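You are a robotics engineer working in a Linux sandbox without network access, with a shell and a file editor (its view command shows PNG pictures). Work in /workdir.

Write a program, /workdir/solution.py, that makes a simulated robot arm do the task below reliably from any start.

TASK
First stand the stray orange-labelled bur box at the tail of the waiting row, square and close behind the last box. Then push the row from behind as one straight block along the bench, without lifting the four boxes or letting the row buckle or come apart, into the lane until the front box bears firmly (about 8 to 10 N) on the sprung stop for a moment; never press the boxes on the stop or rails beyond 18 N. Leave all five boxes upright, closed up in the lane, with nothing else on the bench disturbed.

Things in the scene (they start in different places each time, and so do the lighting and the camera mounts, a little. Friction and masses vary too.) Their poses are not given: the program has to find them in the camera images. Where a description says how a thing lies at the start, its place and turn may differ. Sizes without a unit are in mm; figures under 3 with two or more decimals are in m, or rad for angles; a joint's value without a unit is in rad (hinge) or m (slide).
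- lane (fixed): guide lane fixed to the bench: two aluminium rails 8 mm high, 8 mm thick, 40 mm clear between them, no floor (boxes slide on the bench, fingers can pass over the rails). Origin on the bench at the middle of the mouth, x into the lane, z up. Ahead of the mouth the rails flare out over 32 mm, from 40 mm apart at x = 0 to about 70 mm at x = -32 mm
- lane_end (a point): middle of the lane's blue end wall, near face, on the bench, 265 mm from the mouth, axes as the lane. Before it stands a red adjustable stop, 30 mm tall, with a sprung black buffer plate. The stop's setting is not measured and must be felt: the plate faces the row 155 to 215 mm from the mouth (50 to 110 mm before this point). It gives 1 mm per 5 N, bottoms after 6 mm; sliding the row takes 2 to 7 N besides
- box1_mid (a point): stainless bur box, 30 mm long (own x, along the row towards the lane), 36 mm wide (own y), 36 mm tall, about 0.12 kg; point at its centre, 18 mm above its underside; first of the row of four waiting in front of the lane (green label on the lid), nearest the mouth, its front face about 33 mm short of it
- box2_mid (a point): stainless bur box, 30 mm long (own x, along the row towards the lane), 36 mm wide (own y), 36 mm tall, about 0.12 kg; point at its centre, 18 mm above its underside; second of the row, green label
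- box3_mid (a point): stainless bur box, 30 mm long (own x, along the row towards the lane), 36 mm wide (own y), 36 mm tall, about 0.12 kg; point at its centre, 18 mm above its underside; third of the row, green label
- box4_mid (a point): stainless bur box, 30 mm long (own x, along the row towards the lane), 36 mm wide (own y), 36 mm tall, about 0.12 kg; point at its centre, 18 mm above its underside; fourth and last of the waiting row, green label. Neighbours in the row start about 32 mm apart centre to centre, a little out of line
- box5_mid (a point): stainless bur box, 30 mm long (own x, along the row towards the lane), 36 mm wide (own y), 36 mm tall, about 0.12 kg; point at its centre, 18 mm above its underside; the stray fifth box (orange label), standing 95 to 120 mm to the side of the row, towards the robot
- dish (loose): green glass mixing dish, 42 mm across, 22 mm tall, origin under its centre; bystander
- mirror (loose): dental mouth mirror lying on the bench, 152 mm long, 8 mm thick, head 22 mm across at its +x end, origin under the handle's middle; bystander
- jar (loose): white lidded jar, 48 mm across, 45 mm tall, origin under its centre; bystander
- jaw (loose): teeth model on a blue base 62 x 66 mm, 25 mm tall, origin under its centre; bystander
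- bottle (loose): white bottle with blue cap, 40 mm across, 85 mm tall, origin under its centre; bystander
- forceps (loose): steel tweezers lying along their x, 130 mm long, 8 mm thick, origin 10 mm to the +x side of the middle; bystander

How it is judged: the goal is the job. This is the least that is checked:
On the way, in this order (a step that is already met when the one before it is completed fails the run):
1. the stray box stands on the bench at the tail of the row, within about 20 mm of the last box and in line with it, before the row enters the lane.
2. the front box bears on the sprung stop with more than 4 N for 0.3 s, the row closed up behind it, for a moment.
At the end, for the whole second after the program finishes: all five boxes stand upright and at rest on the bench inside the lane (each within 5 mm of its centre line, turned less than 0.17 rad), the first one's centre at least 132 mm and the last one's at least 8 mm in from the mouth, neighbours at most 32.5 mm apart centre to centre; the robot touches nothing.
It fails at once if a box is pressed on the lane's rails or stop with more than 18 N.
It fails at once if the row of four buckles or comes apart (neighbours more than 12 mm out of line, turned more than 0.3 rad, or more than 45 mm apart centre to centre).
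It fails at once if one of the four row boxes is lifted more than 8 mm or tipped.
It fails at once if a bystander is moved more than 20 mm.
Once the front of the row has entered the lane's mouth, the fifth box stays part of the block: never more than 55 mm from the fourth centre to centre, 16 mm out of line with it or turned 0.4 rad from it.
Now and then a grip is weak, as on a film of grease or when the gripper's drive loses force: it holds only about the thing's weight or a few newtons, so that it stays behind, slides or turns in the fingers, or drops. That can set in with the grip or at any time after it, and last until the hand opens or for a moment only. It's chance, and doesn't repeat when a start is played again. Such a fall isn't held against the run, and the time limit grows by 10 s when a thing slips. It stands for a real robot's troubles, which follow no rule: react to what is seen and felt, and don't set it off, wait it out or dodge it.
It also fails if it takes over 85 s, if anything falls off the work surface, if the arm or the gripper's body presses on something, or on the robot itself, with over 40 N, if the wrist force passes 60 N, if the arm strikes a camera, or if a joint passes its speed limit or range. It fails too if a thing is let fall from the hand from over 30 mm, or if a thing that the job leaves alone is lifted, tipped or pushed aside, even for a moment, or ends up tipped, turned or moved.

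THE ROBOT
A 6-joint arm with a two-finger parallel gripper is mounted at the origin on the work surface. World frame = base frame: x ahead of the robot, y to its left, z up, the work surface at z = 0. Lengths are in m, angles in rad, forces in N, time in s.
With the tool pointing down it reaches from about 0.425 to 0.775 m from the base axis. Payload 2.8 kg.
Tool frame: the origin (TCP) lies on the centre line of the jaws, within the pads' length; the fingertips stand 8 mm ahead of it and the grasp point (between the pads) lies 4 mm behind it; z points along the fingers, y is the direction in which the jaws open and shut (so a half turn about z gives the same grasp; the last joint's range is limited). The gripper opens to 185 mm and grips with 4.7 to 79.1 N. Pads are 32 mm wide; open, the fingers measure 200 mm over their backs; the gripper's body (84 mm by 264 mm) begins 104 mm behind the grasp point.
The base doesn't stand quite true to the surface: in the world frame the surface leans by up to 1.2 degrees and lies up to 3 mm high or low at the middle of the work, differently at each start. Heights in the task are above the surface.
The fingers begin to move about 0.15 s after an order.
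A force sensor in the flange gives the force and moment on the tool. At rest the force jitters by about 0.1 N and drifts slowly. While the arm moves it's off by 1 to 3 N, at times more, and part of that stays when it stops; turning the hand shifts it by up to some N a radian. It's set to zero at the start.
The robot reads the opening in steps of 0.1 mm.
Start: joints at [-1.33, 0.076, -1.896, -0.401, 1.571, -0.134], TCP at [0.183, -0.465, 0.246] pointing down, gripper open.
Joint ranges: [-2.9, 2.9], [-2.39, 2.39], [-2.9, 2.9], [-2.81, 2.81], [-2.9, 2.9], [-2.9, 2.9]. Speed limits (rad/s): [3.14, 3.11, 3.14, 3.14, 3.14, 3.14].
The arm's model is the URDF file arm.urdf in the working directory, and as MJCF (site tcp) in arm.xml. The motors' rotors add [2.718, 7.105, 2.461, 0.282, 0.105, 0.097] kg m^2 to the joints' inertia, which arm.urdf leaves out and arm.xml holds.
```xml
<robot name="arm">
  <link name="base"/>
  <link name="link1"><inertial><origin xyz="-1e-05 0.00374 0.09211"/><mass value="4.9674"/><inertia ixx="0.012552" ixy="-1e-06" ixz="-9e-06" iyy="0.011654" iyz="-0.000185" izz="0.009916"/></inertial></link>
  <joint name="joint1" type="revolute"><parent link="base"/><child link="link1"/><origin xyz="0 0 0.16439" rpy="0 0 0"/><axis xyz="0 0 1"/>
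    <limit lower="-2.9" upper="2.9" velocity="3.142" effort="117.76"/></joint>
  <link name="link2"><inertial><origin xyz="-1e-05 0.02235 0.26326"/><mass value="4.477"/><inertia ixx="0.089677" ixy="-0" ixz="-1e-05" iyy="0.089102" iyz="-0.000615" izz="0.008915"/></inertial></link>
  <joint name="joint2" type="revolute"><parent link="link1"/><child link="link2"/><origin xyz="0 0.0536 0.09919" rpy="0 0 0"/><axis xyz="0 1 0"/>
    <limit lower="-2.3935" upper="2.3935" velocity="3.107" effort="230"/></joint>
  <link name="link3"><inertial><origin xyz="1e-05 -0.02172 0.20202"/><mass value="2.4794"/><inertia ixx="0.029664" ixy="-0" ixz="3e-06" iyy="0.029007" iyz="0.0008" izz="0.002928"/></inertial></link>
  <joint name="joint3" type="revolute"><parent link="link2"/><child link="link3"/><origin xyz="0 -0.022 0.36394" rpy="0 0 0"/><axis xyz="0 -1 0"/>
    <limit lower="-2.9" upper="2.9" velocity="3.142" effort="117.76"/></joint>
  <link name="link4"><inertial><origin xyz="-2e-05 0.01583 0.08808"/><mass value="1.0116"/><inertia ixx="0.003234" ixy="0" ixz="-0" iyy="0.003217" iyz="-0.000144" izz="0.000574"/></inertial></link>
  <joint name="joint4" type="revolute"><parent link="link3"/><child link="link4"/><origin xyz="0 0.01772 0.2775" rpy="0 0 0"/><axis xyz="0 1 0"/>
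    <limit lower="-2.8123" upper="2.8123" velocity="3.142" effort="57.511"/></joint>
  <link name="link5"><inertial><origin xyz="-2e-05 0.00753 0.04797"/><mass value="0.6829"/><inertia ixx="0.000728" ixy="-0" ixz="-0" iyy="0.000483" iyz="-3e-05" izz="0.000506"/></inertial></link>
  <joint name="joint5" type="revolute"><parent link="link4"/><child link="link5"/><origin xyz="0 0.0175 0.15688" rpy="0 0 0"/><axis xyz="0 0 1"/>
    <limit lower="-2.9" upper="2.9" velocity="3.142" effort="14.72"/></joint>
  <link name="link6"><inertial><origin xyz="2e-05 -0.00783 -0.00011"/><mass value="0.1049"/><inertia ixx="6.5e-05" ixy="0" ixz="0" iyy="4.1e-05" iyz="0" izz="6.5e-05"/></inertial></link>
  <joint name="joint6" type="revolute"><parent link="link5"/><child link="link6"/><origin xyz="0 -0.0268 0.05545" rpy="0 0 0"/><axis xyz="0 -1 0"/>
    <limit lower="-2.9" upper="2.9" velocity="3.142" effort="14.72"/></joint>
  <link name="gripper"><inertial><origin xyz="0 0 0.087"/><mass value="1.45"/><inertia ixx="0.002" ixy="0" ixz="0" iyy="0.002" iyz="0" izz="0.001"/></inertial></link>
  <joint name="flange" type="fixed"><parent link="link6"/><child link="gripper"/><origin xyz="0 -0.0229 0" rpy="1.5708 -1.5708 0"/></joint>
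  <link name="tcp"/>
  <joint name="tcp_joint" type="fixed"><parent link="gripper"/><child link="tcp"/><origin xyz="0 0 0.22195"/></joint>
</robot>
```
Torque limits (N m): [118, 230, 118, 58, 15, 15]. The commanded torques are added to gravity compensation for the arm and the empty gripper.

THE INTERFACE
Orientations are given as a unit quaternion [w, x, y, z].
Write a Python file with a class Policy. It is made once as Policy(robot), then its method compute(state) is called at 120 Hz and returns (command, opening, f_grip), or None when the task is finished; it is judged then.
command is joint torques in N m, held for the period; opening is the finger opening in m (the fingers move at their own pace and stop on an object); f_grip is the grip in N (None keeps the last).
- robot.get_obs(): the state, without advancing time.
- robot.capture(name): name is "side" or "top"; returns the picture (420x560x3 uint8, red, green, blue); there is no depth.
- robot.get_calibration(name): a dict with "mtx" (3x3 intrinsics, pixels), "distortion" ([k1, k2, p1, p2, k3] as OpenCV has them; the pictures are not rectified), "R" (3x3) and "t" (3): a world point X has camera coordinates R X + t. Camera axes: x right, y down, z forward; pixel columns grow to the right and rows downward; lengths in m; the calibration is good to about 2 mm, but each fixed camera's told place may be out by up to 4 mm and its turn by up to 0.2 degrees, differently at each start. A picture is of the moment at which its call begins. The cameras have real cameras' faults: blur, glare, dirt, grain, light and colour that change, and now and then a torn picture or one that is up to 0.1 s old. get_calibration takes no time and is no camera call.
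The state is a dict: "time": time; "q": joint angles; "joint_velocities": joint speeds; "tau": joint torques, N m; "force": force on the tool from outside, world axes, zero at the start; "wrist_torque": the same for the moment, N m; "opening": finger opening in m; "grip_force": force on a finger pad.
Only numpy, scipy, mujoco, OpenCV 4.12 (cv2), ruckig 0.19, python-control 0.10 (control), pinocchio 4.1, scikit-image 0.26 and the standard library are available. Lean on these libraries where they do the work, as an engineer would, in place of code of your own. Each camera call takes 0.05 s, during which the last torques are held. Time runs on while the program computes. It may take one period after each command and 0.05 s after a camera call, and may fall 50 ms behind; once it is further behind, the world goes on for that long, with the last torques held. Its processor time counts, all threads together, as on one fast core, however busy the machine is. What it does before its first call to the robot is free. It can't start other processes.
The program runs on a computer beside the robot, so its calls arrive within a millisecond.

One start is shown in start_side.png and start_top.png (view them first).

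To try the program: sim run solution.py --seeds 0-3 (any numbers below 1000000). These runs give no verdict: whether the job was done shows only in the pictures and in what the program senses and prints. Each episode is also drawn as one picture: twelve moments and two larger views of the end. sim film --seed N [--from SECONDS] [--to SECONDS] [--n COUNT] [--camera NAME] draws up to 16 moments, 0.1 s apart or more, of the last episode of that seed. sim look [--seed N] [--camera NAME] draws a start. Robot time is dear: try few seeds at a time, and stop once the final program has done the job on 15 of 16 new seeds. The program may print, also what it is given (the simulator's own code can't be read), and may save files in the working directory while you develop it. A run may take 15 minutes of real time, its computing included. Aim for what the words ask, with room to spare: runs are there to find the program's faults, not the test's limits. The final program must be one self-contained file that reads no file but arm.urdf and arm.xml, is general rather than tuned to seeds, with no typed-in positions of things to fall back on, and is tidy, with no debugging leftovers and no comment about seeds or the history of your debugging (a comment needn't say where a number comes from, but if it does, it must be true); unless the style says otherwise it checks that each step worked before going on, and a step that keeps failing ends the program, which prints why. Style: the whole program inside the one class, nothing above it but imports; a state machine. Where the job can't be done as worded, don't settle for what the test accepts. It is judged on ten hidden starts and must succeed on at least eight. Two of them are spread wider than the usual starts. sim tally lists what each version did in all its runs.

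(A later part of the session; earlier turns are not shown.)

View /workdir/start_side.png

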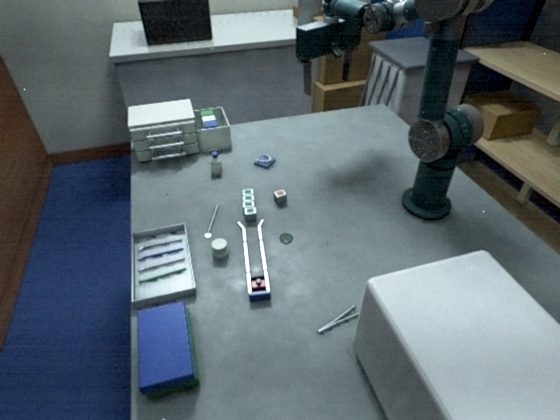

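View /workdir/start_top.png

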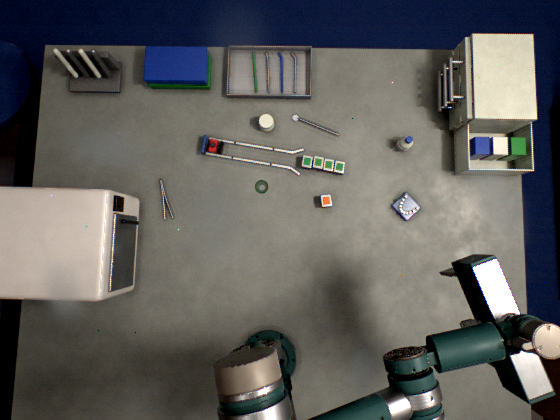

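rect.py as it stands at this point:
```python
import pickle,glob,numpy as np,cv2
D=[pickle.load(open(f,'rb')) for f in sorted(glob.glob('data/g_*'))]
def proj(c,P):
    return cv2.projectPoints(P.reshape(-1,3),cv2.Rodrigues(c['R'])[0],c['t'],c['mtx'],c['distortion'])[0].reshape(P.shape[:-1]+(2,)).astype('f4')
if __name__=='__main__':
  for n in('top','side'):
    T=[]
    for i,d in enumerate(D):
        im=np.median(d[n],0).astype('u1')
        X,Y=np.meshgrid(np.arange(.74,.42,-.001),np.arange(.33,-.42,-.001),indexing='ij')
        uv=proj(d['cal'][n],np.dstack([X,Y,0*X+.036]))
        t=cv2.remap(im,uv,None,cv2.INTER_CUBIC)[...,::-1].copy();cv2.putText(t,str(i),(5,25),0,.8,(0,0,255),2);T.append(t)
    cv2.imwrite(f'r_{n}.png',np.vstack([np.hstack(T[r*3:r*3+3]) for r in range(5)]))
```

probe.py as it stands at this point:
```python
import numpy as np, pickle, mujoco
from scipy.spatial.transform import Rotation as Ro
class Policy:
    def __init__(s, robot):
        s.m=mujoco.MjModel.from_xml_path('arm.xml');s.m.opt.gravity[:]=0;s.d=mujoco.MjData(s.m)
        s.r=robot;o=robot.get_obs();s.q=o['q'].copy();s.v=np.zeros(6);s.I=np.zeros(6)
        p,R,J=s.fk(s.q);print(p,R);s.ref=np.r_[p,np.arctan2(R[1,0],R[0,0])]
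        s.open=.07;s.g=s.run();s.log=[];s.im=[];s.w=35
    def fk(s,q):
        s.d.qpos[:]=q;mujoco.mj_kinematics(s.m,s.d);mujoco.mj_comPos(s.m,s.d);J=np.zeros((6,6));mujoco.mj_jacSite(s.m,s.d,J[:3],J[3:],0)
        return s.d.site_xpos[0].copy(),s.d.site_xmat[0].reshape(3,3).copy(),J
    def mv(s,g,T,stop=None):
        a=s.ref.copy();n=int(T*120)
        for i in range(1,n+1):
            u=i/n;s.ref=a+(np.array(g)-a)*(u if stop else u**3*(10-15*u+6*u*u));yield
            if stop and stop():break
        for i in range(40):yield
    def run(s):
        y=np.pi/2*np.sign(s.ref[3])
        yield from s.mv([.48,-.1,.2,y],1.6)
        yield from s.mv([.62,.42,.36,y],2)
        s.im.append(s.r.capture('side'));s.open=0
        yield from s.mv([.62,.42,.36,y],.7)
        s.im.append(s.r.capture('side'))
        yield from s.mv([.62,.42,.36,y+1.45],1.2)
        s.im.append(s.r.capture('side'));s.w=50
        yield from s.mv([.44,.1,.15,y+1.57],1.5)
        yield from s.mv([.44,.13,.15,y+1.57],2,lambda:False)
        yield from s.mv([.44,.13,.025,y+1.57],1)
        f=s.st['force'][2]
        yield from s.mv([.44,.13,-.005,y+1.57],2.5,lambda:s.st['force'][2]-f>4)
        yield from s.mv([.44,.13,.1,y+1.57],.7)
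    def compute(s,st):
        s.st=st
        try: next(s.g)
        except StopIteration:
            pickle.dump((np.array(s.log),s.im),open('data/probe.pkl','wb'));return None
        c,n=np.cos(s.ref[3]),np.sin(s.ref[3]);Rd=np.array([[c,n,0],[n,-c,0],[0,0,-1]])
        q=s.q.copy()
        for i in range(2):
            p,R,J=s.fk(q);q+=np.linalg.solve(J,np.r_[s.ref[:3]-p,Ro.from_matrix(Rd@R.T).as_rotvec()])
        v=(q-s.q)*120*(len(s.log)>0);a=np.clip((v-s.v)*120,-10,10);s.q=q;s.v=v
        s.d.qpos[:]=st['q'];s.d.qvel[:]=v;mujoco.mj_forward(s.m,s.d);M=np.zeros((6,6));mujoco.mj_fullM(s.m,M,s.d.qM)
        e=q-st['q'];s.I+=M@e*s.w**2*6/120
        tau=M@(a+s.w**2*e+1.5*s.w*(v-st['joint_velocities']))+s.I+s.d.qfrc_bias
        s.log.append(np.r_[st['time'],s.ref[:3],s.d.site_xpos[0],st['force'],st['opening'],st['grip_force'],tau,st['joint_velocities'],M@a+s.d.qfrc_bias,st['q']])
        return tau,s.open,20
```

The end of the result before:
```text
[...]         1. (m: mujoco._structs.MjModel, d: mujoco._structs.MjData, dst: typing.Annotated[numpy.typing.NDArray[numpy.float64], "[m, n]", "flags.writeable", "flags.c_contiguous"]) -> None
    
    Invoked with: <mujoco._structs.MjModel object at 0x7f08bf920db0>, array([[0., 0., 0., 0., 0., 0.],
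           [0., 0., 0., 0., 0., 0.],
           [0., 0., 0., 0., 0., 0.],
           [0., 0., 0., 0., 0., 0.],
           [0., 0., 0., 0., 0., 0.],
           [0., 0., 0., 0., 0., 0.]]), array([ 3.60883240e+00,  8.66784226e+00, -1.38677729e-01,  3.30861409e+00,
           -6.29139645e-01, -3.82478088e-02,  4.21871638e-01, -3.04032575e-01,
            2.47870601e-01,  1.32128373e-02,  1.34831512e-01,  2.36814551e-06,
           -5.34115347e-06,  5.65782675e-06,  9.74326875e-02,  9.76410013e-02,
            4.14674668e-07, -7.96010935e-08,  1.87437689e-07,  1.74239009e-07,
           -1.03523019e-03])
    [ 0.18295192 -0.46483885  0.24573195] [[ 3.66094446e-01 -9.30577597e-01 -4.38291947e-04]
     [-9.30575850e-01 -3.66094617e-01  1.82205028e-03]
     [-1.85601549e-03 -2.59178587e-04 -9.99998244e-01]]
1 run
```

```bash
cd /workdir; sed -i 's/mj_fullM(s.m,M,s.d.qM)/mj_fullM(s.m,s.d,M)/' probe.py; sim run probe.py --seeds 0; python -c "
import pickle,numpy as np,cv2
L,im=pickle.load(open('data/probe.pkl','rb'))
cv2.imwrite('z1.png',np.hstack(im)[...,::-1])
import matplotlib" ; ls pics
```

View /workdir/z1.png

```text
seed 0: stopped at 3.67 s: joint 3 passed its speed limit (3.67 s)
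  peaks (forces smoothed over 0.04 s; joint_speed as a share of its limit): {'wrist_N': 3.8, 'joint_speed': 1.12}
  printed:
    [ 0.18295192 -0.46483885  0.24573195] [[ 3.66094446e-01 -9.30577597e-01 -4.38291947e-04]
     [-9.30575850e-01 -3.66094617e-01  1.82205028e-03]
     [-1.85601549e-03 -2.59178587e-04 -9.99998244e-01]]
seed 0 drawn, picture: /workdir/pics/film_18_0.png
1 run
film_18_0.png
look_1.png
look_10.png
look_11.png
look_12.png
look_13.png
look_2.png
look_3.png
look_4.png
look_5.png
look_6.png
look_7.png
look_8.png
look_9.png
Traceback (most recent call last):
  File "<string>", line 3, in <module>
    L,im=pickle.load(open('data/probe.pkl','rb'))
                     ~~~~^^^^^^^^^^^^^^^^^^^^^^^
FileNotFoundError: [Errno 2] No such file or directory: 'data/probe.pkl'
```

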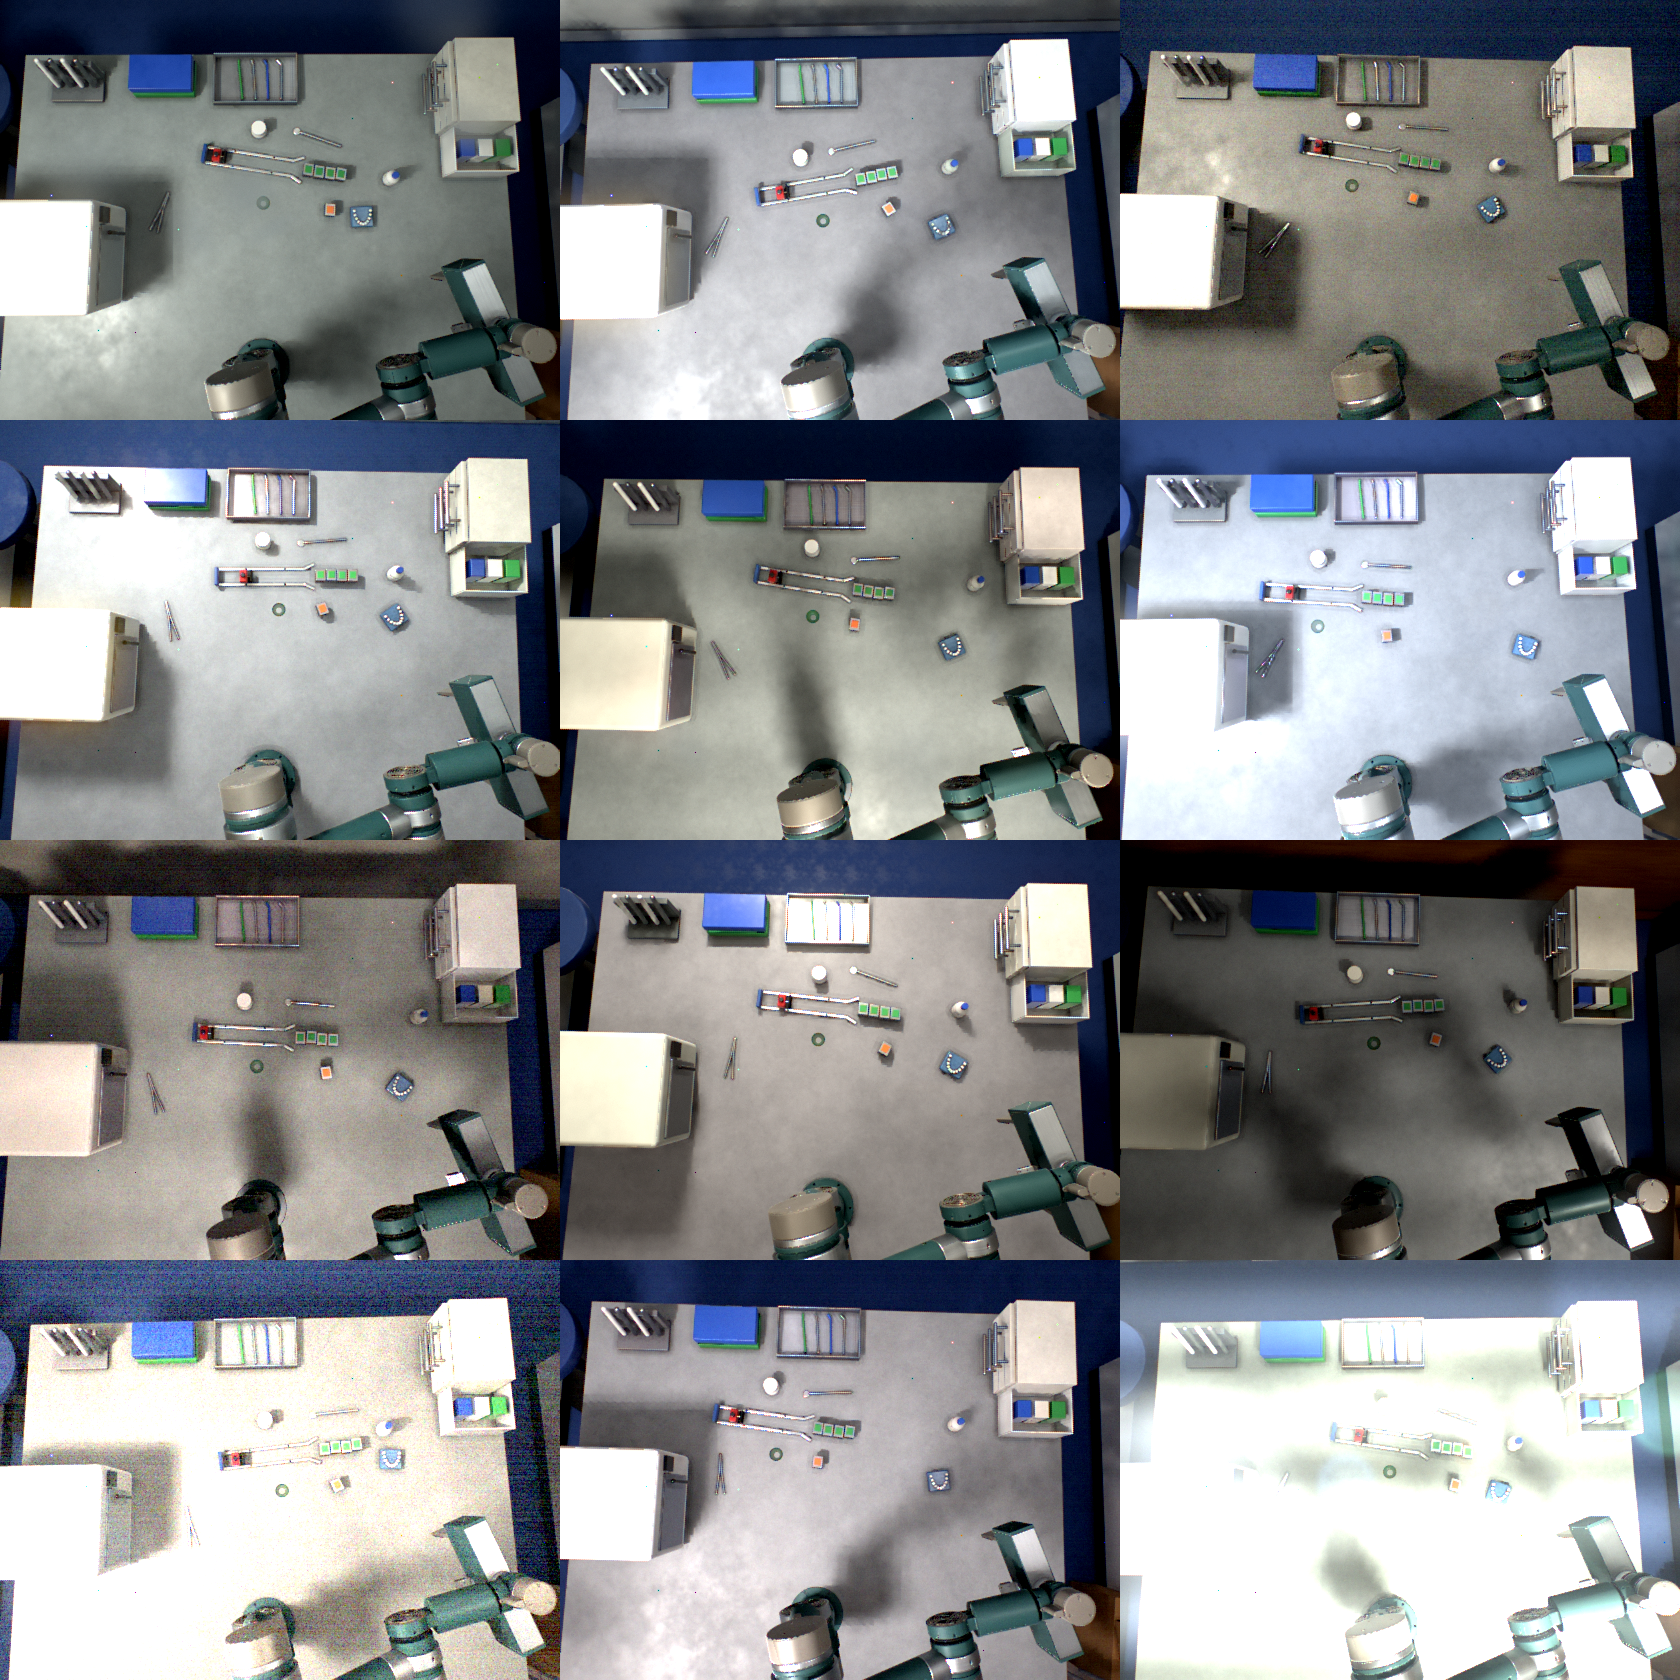

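```bash
cd /workdir; sed -i 's/\.62,\.42,\.36/.60,.40,.20/' probe.py; sim run probe.py --seeds 0; python -c "
import pickle,numpy as np,cv2
L,im=pickle.load(open('data/probe.pkl','rb'))
cv2.imwrite('z1.png',np.hstack(im)[...,::-1])
import matplotlib"
```

```text
seed 0: ran (16.18 s)
  peaks (forces smoothed over 0.04 s; joint_speed as a share of its limit): {'wrist_N': 5.69, 'joint_speed': 0.72}
  printed:
    [ 0.18295192 -0.46483885  0.24573195] [[ 3.66094446e-01 -9.30577597e-01 -4.38291947e-04]
     [-9.30575850e-01 -3.66094617e-01  1.82205028e-03]
     [-1.85601549e-03 -2.59178587e-04 -9.99998244e-01]]
seed 0 drawn, picture: /workdir/pics/film_19_0.png
1 run
```

```bash
cd /workdir; python -c "
import pickle,numpy as np,cv2
L,im=pickle.load(open('data/probe.pkl','rb'))
import matplotlib.pyplot as P
f,a=P.subplots(4,1,figsize=(18,14));t=L[:,0]
a[0].plot(t,1e3*(L[:,1:4]-L[:,4:7]));a[1].plot(t,L[:,7:10]);a[2].plot(t,L[:,10]);a[3].remove()
for j in range(6):
  b=f.add_subplot(4,6,19+j);b.plot(L[:,18+j],L[:,12+j]-L[:,24+j],'.',ms=2);b.grid()
for b in a[:3]:b.grid()
P.tight_layout();P.savefig('z2.png')"
```

View /workdir/z1.png

View /workdir/z2.png

View /workdir/pics/film_19_0.png

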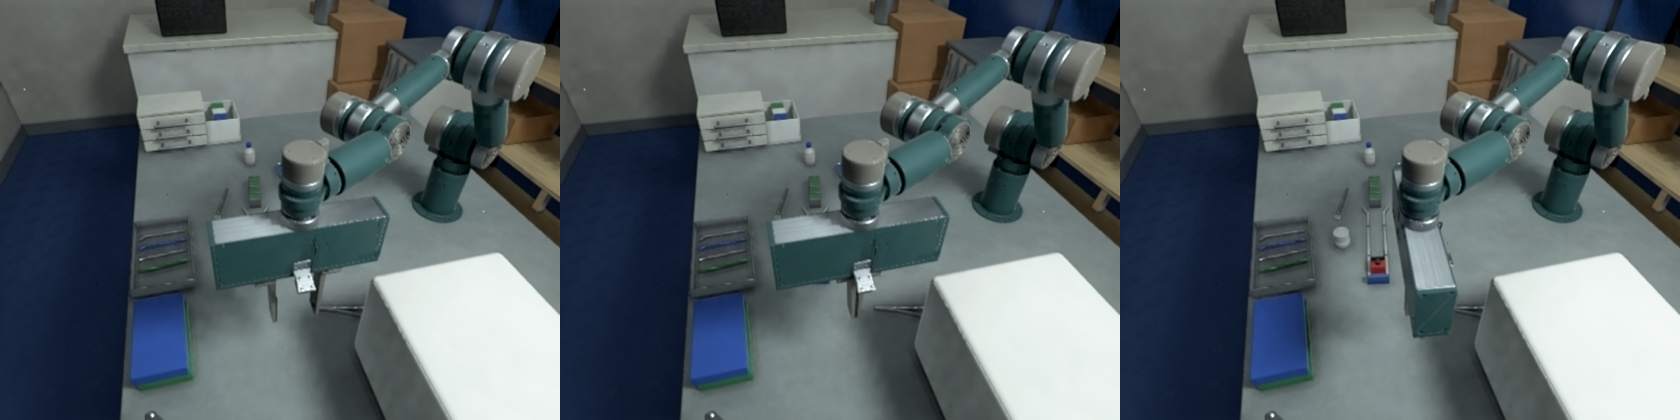

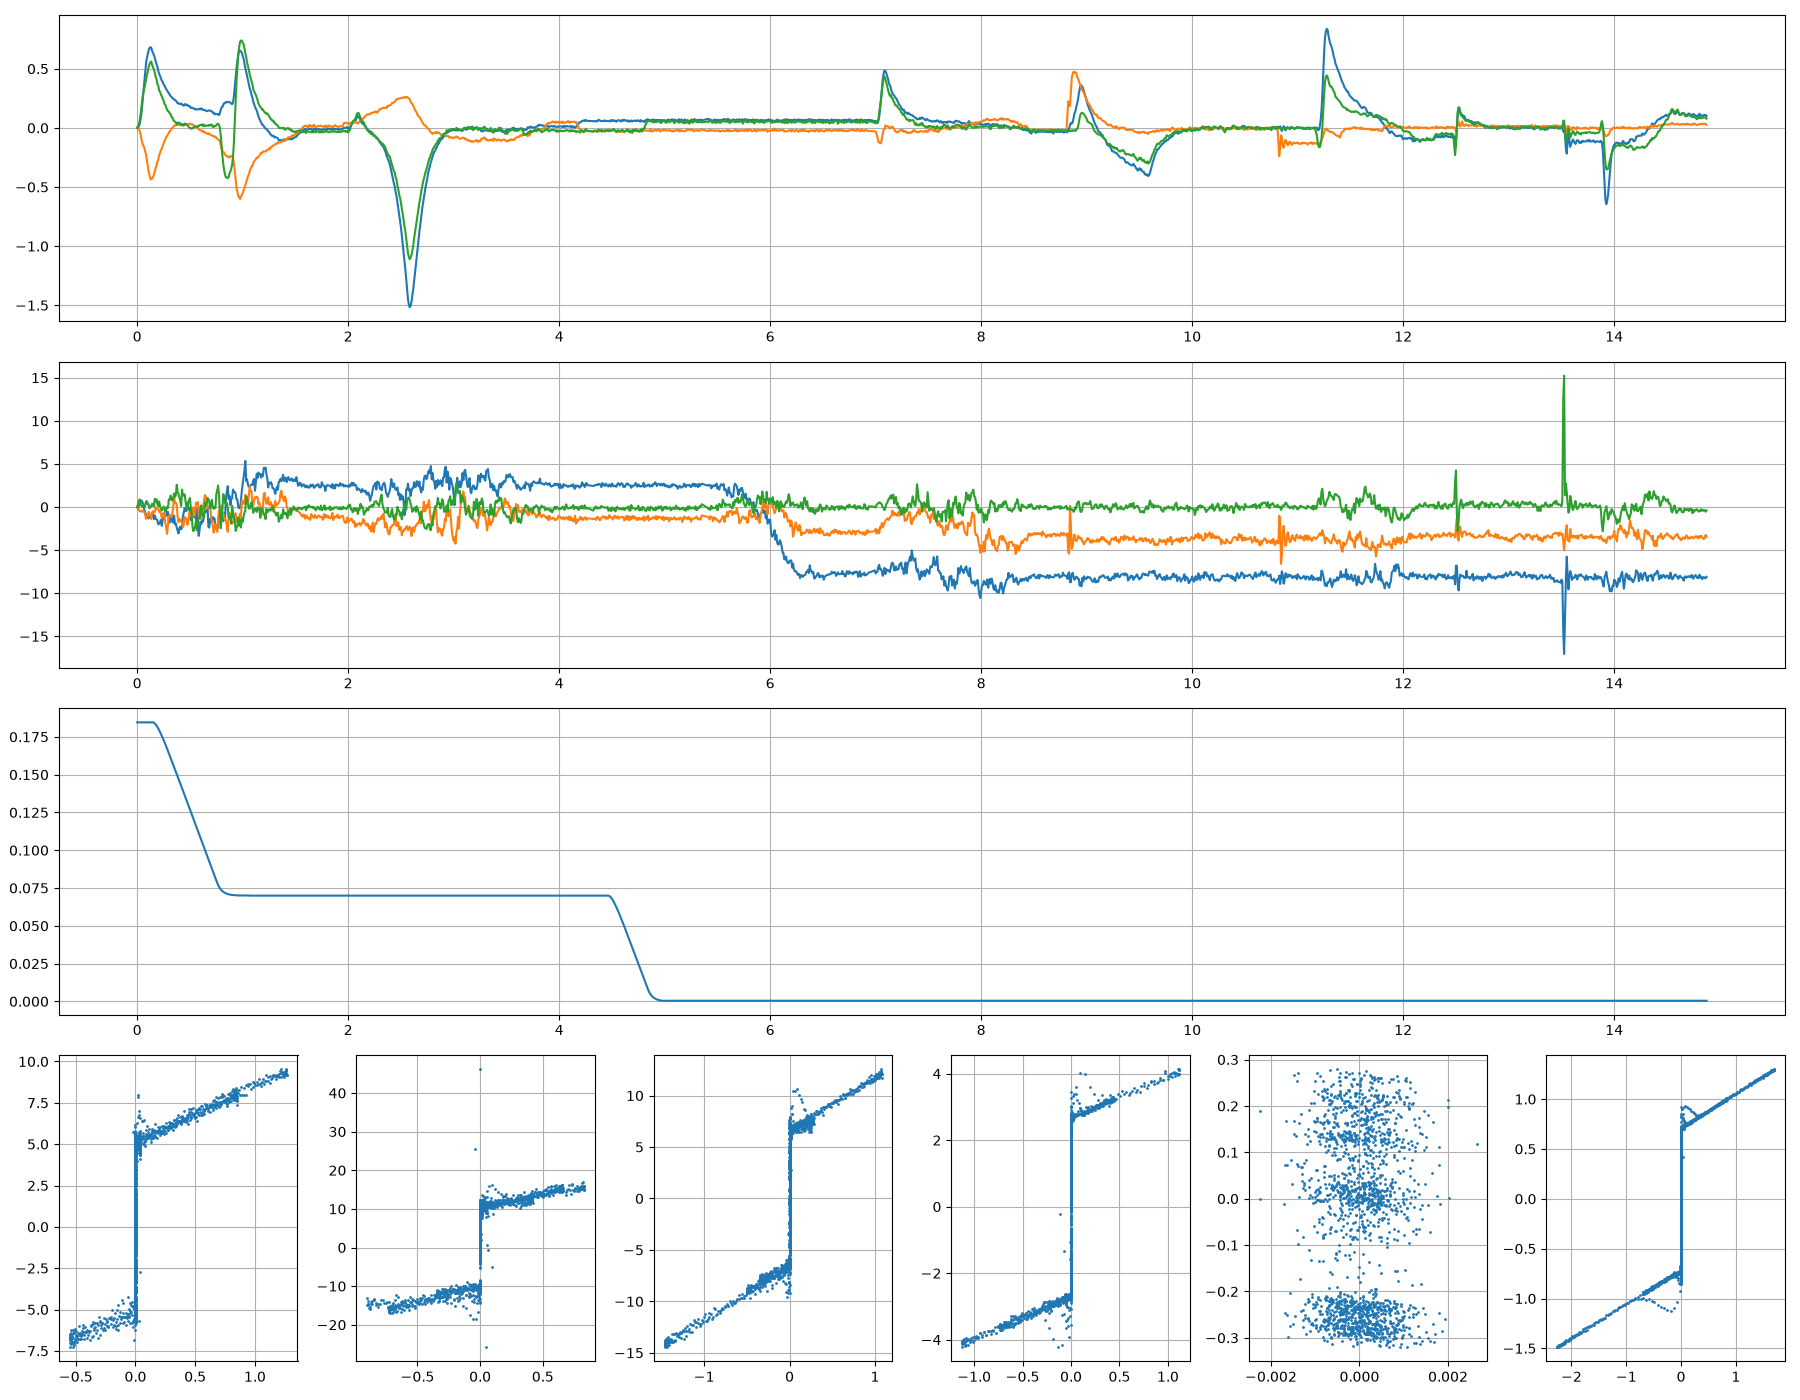

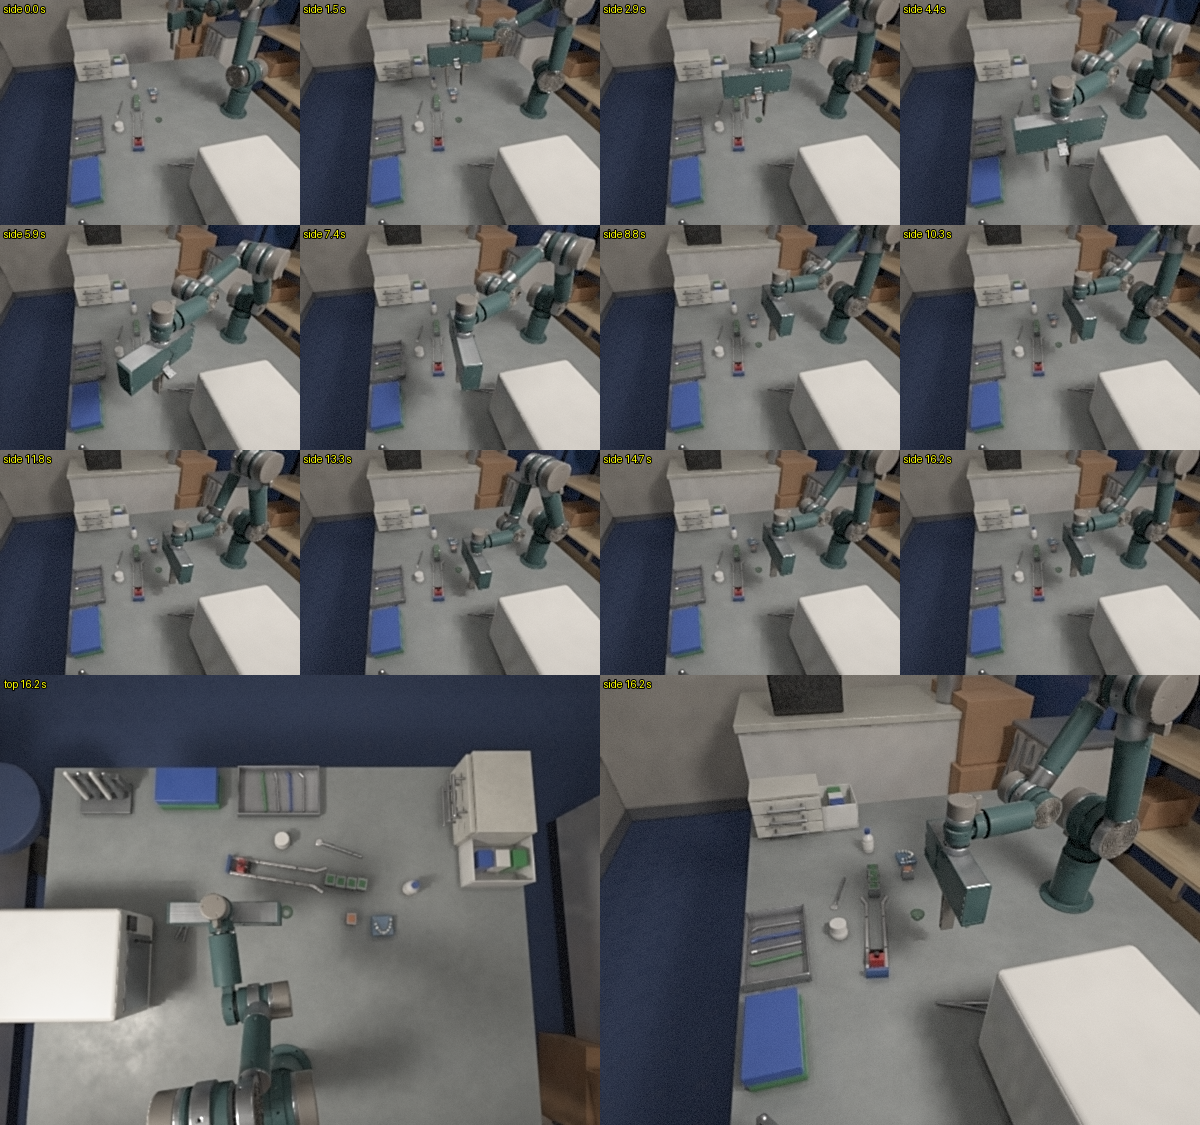

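```bash
cd /workdir; python -c "
import pickle,numpy as np,cv2
from rect import D
L,im=pickle.load(open('data/probe.pkl','rb'))
print(L[:,6].min())
z=lambda a:cv2.resize((255*(a/255)**.6).astype('u1'),(600,600),interpolation=cv2.INTER_CUBIC)
m=lambda i,n:np.median(D[i][n],0)
cv2.imwrite('z1.png',np.vstack([np.hstack([z(im[0][255:335,255:335]),z(im[1][255:335,255:335]),z(m(5,'top')[240:300,420:480])]),np.hstack([z(m(i,'side')[15:125,275:385]) for i in(5,6,14)])])[...,::-1])"
time (for s in $(seq 100 147); do cp $(sim look --seed $s --camera top | cut -d' ' -f2) data/look_$s.png; done)
python -c "
import cv2,numpy as np
I=[cv2.imread(f'data/look_{i}.png')[95:265,130:450] for i in range(100,148)]
cv2.imwrite('z2.png',np.vstack([np.hstack(I[r*6:r*6+6]) for r in range(8)]))"
```

View /workdir/z1.png

View /workdir/z2.png

```text
0.012538304967548791

real	1m24.946s
user	0m1.550s
sys	0m0.567s
```

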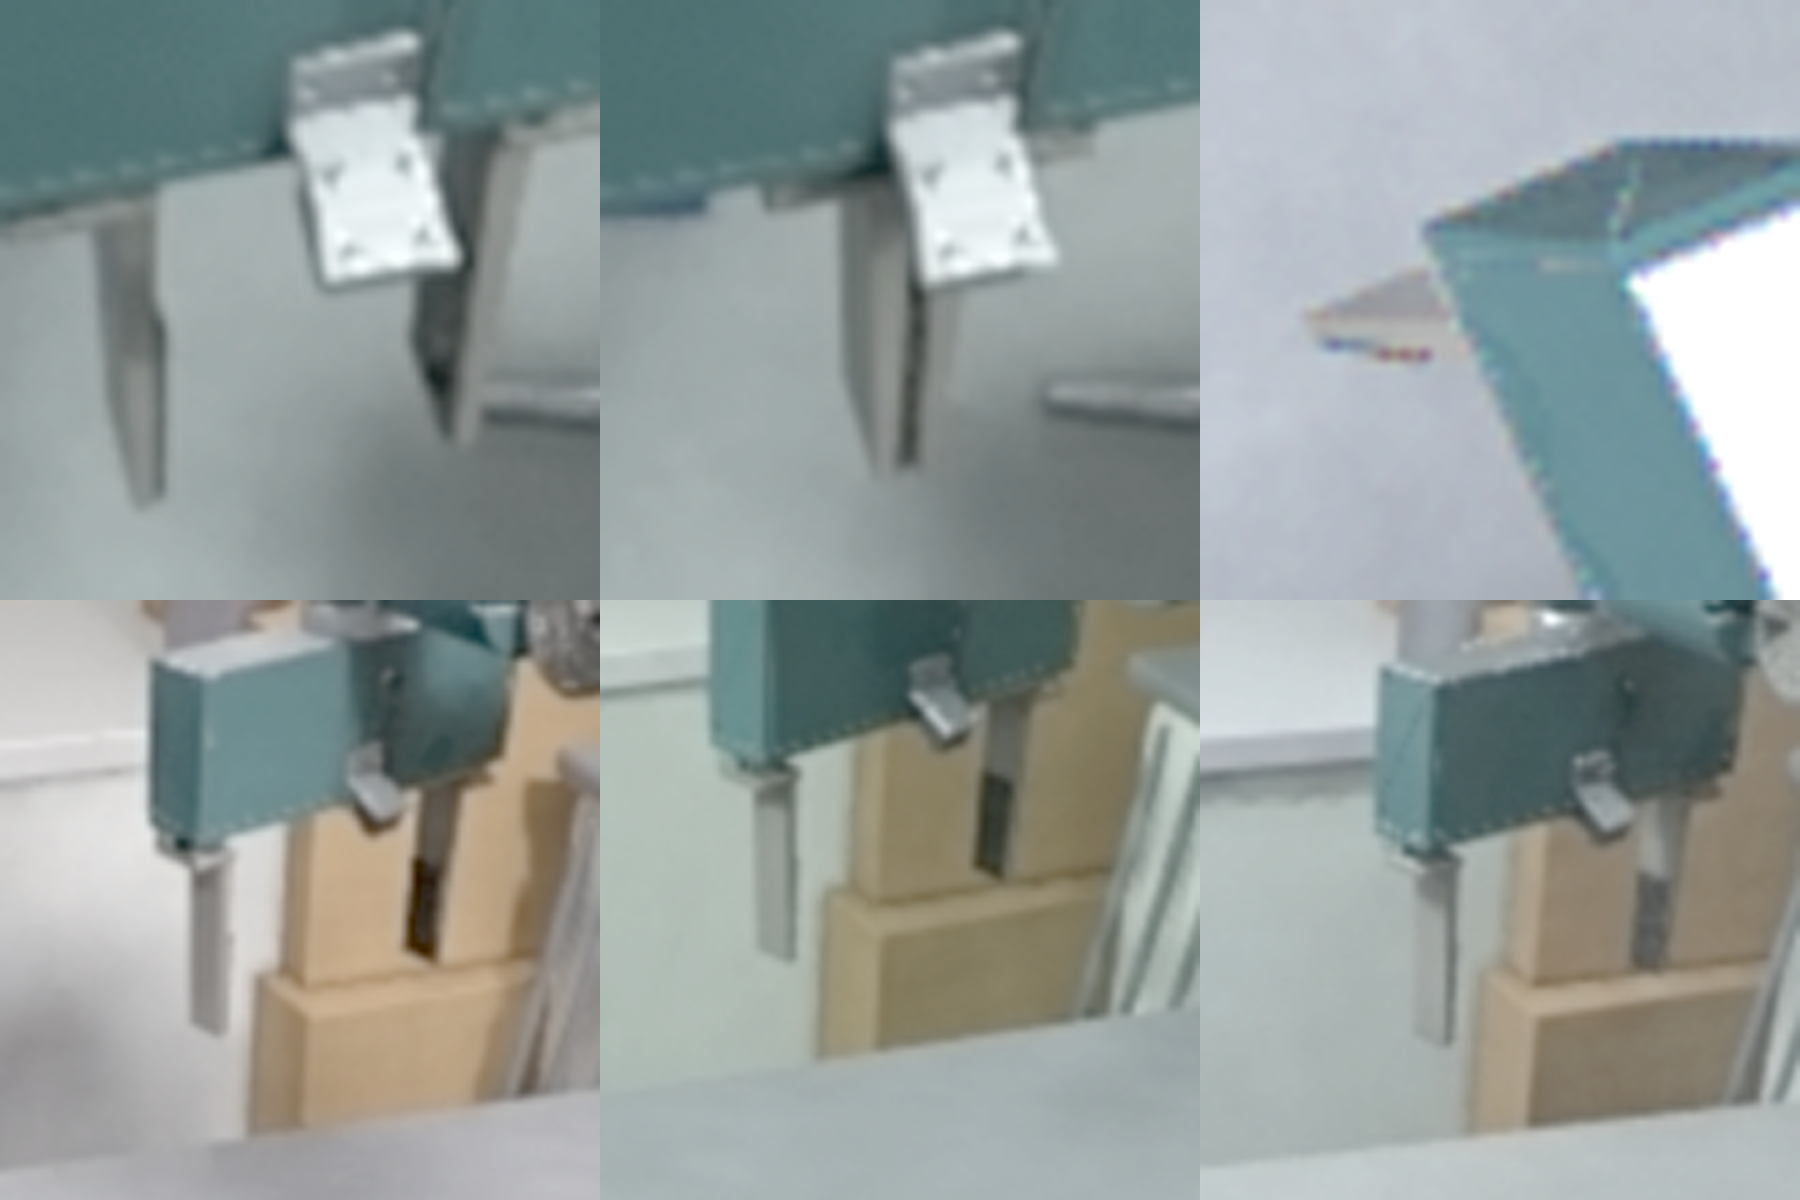

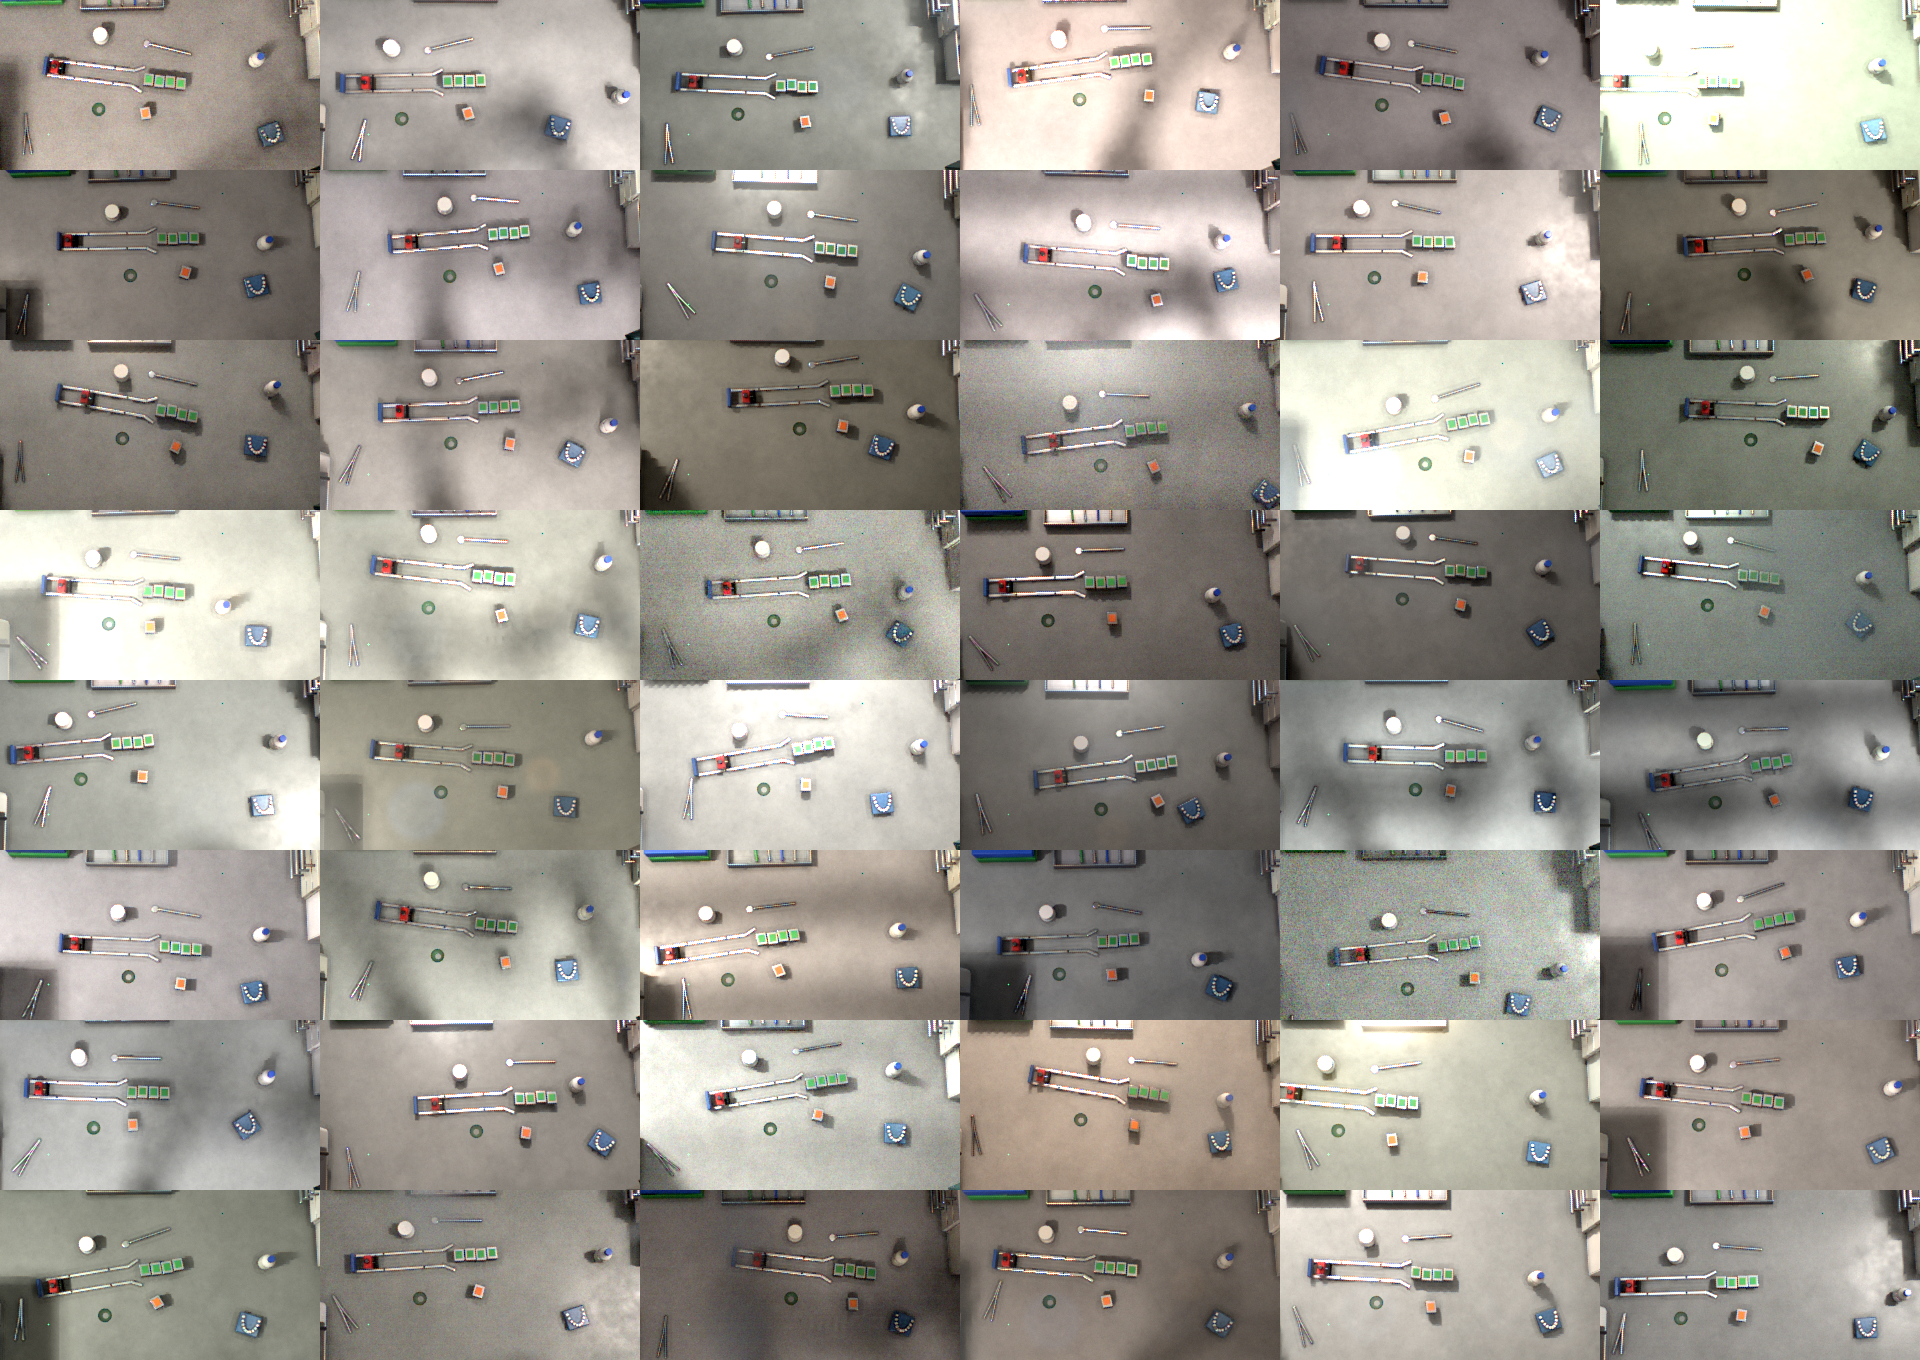

